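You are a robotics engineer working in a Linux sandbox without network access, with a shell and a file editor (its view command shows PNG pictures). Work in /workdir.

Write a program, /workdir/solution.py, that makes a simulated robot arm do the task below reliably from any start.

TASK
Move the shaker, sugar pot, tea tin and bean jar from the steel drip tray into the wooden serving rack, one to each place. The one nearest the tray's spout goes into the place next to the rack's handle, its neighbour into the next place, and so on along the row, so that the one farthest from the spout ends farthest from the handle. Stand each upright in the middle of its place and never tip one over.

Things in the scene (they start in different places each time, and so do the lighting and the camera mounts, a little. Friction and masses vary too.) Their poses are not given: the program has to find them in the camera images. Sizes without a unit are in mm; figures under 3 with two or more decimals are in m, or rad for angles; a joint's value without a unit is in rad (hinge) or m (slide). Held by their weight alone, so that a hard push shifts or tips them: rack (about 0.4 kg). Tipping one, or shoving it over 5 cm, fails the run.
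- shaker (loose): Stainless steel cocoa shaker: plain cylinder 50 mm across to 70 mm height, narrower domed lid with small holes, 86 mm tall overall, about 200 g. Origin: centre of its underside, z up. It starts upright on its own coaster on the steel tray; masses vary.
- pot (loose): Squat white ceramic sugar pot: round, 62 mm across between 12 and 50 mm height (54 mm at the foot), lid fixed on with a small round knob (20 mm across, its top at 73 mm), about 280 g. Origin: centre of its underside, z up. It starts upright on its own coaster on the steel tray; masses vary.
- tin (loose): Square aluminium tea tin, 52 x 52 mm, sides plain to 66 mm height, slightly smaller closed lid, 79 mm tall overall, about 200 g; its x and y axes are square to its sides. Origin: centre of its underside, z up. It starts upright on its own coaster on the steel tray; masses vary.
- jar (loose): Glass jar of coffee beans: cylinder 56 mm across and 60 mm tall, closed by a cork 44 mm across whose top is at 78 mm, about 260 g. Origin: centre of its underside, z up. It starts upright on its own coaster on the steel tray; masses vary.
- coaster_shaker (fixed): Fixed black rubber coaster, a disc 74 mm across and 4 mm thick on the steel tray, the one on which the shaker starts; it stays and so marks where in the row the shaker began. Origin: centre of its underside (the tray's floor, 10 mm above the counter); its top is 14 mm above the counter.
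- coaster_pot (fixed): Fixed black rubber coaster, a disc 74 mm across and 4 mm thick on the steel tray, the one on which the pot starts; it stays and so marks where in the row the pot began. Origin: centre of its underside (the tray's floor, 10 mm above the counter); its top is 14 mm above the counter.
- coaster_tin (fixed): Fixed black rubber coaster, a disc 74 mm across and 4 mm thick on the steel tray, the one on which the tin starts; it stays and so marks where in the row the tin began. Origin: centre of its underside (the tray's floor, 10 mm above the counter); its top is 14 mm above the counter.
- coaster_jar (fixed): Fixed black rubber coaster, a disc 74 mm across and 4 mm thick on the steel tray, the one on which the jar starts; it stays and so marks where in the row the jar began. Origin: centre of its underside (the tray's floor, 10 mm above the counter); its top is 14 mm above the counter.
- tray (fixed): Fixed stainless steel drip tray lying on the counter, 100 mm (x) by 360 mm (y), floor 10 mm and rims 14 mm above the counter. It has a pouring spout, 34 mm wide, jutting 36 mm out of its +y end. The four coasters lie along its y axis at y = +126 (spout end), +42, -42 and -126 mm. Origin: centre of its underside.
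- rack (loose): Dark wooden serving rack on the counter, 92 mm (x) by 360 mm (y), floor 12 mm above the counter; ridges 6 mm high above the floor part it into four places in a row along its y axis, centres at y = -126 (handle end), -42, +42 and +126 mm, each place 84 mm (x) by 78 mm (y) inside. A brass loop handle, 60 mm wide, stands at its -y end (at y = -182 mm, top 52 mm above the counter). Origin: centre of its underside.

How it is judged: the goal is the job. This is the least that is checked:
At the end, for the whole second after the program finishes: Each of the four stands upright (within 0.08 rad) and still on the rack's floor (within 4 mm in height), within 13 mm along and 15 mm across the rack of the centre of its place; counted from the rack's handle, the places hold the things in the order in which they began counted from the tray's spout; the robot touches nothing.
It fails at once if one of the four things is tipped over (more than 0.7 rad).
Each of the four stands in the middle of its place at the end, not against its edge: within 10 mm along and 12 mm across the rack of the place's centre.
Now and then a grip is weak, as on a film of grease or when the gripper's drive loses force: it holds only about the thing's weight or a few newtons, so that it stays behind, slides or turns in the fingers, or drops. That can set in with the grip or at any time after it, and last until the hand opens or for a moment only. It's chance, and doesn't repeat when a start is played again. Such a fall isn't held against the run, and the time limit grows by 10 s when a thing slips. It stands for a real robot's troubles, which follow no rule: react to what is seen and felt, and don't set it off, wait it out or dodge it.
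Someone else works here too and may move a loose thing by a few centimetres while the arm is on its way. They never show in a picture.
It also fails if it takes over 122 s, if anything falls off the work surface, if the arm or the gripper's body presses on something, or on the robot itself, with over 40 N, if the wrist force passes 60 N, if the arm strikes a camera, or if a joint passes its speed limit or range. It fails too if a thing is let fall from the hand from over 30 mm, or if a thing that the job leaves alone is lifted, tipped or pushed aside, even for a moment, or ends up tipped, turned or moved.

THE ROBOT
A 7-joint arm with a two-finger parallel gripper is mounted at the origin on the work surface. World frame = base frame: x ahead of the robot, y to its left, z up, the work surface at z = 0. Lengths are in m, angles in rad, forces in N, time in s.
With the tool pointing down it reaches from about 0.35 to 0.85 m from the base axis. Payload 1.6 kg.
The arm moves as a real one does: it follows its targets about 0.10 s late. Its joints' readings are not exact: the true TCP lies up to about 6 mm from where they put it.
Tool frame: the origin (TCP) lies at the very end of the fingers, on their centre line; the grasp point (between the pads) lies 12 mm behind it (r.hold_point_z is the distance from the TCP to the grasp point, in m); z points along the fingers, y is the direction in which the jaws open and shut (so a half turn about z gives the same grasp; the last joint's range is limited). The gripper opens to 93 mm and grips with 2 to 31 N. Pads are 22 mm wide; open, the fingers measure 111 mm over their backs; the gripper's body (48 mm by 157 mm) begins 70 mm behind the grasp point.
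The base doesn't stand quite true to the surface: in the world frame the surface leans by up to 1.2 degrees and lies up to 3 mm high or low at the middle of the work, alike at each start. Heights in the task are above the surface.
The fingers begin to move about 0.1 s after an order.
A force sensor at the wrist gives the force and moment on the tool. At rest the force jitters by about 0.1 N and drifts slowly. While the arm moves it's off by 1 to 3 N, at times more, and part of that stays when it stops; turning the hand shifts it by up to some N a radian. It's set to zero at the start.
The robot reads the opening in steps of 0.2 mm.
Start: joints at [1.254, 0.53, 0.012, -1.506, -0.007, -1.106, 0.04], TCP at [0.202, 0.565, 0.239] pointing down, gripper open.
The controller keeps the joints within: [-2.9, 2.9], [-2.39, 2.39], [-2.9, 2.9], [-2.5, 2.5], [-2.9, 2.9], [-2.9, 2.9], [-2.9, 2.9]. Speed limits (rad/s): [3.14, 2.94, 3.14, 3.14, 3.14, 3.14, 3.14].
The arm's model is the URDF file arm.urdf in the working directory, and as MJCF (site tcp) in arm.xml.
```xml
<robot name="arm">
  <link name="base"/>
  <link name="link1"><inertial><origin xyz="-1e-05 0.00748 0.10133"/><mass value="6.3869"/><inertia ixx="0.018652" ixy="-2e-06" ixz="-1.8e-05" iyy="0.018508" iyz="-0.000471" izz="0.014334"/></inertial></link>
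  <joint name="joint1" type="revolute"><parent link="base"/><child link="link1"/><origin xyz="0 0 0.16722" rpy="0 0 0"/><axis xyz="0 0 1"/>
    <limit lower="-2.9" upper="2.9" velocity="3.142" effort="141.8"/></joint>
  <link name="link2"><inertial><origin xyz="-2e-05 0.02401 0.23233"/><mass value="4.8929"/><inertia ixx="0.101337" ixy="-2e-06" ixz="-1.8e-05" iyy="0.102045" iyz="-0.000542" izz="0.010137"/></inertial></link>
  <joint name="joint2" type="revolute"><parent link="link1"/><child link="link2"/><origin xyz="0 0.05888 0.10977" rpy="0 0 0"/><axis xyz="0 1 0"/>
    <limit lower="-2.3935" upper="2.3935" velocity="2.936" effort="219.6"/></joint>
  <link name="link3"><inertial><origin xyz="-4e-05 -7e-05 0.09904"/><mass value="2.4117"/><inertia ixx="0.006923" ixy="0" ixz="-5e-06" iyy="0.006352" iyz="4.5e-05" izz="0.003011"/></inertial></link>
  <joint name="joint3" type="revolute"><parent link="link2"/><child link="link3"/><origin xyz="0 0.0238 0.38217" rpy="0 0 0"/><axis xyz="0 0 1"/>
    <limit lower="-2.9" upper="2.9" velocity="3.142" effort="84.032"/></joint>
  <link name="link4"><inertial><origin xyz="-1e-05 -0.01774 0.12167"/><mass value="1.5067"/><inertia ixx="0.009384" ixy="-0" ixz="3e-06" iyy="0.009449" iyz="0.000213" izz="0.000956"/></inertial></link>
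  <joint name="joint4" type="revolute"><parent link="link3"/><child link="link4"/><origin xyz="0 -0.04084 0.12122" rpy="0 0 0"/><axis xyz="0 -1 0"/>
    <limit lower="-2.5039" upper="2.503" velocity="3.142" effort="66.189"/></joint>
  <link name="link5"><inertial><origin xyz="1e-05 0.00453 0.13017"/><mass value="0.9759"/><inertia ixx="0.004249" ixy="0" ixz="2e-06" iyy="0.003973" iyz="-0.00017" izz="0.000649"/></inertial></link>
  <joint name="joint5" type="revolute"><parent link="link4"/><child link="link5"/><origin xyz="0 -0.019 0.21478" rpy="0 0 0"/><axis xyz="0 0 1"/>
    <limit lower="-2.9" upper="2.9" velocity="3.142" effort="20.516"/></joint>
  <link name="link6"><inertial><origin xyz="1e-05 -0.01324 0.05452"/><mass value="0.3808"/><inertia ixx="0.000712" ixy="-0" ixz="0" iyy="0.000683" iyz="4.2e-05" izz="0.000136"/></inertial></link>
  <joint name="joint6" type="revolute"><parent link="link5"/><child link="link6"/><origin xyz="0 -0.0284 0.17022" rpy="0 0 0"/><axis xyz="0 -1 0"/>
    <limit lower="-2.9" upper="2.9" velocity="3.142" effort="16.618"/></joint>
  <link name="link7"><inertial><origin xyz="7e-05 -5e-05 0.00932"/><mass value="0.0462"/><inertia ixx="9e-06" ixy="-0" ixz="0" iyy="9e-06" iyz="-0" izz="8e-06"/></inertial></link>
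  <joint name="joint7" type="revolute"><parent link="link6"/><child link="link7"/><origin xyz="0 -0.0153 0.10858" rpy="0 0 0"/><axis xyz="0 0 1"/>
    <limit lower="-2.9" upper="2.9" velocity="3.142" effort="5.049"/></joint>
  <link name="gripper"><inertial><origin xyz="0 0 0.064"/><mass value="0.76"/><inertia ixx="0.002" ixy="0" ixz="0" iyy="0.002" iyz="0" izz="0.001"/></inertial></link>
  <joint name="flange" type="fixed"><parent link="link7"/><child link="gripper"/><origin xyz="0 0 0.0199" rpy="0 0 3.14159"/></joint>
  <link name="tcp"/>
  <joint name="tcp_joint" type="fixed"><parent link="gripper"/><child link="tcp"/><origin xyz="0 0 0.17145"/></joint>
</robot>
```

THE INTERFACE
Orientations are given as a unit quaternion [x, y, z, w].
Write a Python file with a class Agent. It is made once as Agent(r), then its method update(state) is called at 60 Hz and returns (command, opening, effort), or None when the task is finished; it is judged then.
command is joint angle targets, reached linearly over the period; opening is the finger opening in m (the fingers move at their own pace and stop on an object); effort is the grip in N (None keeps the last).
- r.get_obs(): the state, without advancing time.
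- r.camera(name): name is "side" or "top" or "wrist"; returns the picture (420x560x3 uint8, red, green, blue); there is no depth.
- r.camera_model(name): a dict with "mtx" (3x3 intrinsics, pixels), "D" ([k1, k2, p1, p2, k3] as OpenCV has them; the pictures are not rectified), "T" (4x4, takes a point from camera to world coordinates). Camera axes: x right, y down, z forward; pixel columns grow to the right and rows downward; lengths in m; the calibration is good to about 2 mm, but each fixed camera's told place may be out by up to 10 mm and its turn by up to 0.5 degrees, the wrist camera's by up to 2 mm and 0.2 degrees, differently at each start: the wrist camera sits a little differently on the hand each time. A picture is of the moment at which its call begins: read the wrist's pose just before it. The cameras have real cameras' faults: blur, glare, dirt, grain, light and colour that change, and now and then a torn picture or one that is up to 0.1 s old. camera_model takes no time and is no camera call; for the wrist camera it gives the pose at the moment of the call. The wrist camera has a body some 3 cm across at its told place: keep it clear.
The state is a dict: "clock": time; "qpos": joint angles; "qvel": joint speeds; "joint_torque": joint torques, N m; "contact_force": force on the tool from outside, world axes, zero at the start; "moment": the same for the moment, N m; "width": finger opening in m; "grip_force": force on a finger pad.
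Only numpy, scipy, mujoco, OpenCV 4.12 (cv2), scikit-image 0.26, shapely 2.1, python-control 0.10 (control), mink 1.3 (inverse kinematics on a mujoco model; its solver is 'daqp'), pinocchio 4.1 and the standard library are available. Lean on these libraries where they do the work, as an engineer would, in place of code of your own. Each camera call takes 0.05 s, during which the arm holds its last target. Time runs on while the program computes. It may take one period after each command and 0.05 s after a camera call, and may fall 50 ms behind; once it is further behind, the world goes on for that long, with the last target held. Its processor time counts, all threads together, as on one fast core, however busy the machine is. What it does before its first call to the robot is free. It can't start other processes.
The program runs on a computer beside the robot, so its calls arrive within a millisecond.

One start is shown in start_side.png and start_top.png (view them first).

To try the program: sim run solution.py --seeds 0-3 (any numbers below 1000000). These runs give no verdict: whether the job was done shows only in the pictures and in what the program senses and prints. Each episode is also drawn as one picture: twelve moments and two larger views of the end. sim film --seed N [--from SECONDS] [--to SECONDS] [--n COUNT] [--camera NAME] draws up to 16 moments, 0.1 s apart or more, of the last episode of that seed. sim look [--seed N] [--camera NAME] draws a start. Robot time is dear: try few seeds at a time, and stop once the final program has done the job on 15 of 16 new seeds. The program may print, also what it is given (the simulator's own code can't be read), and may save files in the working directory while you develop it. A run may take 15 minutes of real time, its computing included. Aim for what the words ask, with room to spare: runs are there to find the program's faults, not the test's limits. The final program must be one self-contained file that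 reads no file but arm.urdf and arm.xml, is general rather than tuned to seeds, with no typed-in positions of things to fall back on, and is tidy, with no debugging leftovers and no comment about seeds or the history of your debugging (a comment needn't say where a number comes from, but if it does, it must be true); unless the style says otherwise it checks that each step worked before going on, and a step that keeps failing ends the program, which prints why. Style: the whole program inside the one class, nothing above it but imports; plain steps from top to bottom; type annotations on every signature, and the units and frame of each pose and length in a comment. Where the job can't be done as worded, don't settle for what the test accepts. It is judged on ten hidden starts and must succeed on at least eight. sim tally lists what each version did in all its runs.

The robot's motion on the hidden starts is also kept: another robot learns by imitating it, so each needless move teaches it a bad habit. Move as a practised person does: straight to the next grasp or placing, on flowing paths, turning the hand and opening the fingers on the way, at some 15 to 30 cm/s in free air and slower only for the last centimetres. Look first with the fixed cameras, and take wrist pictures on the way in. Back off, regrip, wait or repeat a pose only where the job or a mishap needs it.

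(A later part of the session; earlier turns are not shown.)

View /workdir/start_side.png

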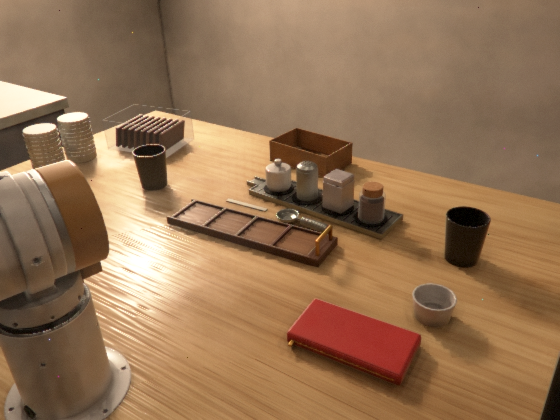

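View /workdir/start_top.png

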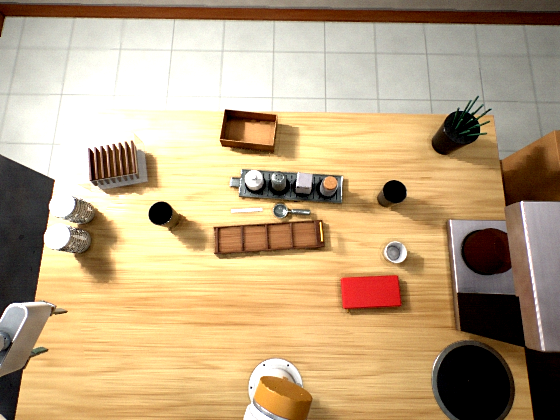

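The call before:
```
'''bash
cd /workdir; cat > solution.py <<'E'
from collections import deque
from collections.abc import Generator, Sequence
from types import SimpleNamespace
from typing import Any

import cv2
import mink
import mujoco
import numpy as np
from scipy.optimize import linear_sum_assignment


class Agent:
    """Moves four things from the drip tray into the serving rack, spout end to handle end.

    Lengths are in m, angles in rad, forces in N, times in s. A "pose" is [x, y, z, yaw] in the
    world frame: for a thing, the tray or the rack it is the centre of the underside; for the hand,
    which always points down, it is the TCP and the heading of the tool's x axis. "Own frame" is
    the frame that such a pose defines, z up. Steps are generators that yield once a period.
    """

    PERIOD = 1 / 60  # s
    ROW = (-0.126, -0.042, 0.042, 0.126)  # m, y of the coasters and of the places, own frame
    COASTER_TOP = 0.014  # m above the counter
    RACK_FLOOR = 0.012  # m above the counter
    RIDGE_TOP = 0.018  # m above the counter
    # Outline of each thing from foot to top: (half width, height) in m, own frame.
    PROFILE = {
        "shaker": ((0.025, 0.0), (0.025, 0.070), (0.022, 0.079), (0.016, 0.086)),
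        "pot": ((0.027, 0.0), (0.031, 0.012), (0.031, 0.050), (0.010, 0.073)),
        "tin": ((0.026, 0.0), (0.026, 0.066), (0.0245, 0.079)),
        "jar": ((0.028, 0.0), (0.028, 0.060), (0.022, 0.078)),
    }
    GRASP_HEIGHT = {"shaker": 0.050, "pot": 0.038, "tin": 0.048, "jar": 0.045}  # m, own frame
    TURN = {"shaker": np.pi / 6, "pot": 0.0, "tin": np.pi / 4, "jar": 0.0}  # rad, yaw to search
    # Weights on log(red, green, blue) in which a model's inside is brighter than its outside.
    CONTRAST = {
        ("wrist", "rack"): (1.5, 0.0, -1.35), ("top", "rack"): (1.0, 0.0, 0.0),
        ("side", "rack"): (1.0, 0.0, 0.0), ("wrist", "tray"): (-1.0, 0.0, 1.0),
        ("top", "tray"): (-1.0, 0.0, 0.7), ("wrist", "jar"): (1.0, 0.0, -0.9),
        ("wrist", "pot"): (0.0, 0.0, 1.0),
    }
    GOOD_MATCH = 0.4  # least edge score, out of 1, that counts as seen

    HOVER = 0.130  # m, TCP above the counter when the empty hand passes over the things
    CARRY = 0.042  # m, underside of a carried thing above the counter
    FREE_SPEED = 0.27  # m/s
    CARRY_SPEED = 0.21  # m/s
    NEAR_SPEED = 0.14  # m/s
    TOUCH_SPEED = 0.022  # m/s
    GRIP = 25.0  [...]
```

View /tmp/m.png

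```text
seed 4: ran (1.4 s)   printed:     56639 seed 5: ran (1.4 s)   printed:     44688 seed 6: ran (1.4 s)   printed:     57806 seed 7: ran (1.4 s)   printed:     45590 seed 8: ran (1.4 s)   printed:     58061 seed 9: ran (1.4 s)   printed:     83790 seed 10: ran (1.4 s)   printed:     61997 seed 11: ran (1.4 s)   printed:     57715 seed 12: ran (1.4 s)   printed:     45428 seed 13: ran (1.4 s)   printed:     76311 seed 14: ran (1.4 s)   printed:     5226 seed 15: ran (1.4 s)   printed:     55843 seed 16: ran (1.4 s)   printed:     44902 seed 17: ran (1.4 s)   printed:     73882 seed 18: ran (1.4 s)   printed:     20951 seed 19: ran (1.4 s)   printed:     61977 seed 20: ran (1.4 s)   printed:     5381 seed 21: ran (1.4 s)   printed:     67206 seed 22: ran (1.4 s)   printed:     605 seed 23: ran (1.4 s)   printed:     70047 20 run data/p0_0.pkl True 0.90 0.93 spout 0.69 brass 0.87 id 0.47 [ 0.68 -0.05  0.    0.06] [ 0.48  0.05 -0.    0.13] 0.38
data/p0_1.pkl True 0.83 0.89 spout 0.30 brass 0.71 id 0.04 [ 0.65  0.01 -0.    0.14] [ 0.46  0.07 -0.   -0.03] 0.34
data/p0_2.pkl True 0.91 0.82 spout 0.58 brass 1.04 id 0.57 [ 0.48 -0.03  0.   -0.15] [ 0.67  0.05 -0.    0.06] 0.38
data/p0_20951.pkl False 0.16 0.86 spout 0.14 brass 1.15 id 0.06 [ 0.36 -0.   -0.    0.02] [ 0.47  0.03 -0.    0.03] 0.34
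data/p0_3.pkl True 0.90 0.68 spout 0.54 brass 1.11 id 0.35 [ 0.66 -0.01 -0.    0.03] [ 0.46 -0.04 -0.   -0.11] 0.36
data/p0_44688.pkl True 0.78 0.91 spout 0.27 brass 1.14 id 0.22 [ 0.65 -0.01 -0.   -0.07] [ 0.47  0.04 -0.   -0.14] 0.38
data/p0_44902.pkl True 0.87 0.95 spout 0.44 brass 1.09 id 0.41 [ 0.66 -0.07 -0.   -0.04] [ 0.46 -0.02 -0.    0.1 ] 0.41
data/p0_45428.pkl True 0.86 0.92 spout 0.45 brass 1.09 id 0.11 [ 0.66 -0.03 -0.   -0.09] [ 0.46  0.06 -0.   -0.12] 0.4
data/p0_45590.pkl True 0.91 0.78 spout 0.61 brass 0.89 id 0.37 [ 0.66  0.04 -0.   -0.07] [ 0.47  0.04 -0.    0.1 ] 0.42
data/p0_5226.pkl True 0.86 0.93 spout 0.36 brass 1.21 id 0.17 [ 0.66  0.01 -0.    0.12] [ 0.47 -0.01 -0.    0.08] 0.4
data/p0_5381.pkl True 0.40 0.92 spout 0.12 brass 1.17 id 0.01 [0.4  0.35 0.   0.01] [ 0.47 -0.01 -0.    0.15] 0.35
data/p0_55843.pkl True 0.90 0.96 spout 0.38 brass 0.97 id 0.06 [ 0.47  0.04  0.   -0.13] [ 0.66 -0.04 -0.   -0.04] 0.43
data/p0_56639.pkl True 0.92 0.93 spout 0.62 brass 0.95 id 0.17 [ 0.47  0.   -0.   -0.13] [ 0.65 -0.02 -0.   -0.1 ] 0.43
data/p0_57715.pkl False 0.22 0.60 spout 0.02 brass 0.09 id 0.02 [ 0.46 -0.38  0.    0.01] [ 0.64 -0.04 -0.   -0.11] 0.42
data/p0_57806.pkl True 0.89 0.91 spout 0.53 brass 1.16 id 0.27 [ 0.47 -0.04  0.   -0.05] [ 0.66  0.04 -0.    0.1 ] 0.41
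data/p0_58061.pkl True 0.91 0.82 spout 0.95 brass 0.79 id 0.50 [ 0.67  0.02 -0.   -0.01] [ 0.47 -0.03 -0.   -0.06] 0.33
data/p0_605.pkl True 0.93 0.78 spout 0.60 brass 1.10 id 0.27 [ 0.66  0.05 -0.    0.05] [ 0.47 -0.04 -0.    0.11] 0.37
data/p0_61977.pkl True 0.92 0.94 spout 0.71 brass 1.09 id 0.56 [ 0.47 -0.   -0.    0.11] [ 0.67  0.04 -0.   -0.01] 0.37
data/p0_61997.pkl True 0.91 0.94 spout 0.65 brass 0.80 id 0.23 [ 0.48 -0.04 -0.   -0.11] [ 0.66 -0.05 -0.    0.1 ] 0.33
data/p0_67206.pkl True 0.89 0.95 spout 0.44 brass 0.47 id 0.21 [ 0.67  0.03 -0.   -0.15] [ 0.48 -0.04 -0.    0.09] 0.34
data/p0_70047.pkl True 0.92 0.94 spout 0.61 brass 0.98 id 0.34 [ 0.47  0.01  0.   -0.13] [ 0.66  0.03 -0.   -0.09] 0.37
data/p0_73882.pkl True 0.92 0.82 spout 0.50 brass 0.85 id 0.56 [ 0.47 -0.03 -0.   -0.04] [ 0.65 -0.01 -0.    0.04] 0.3
data/p0_76311.pkl True 0.91 0.92 spout 0.44 brass 1.39 id 0.18 [ 0.47 -0.01  0.    0.1 ] [ 0.66  0.01 -0.   -0.03] 0.36
data/p0_83790.pkl False 0.28 0.91 spout 0.04 brass 0.85 id 0.01 [ 0.38 -0.06  0.    0.12] [ 0.49 -0.02 -0.    0.12] 0.36
```

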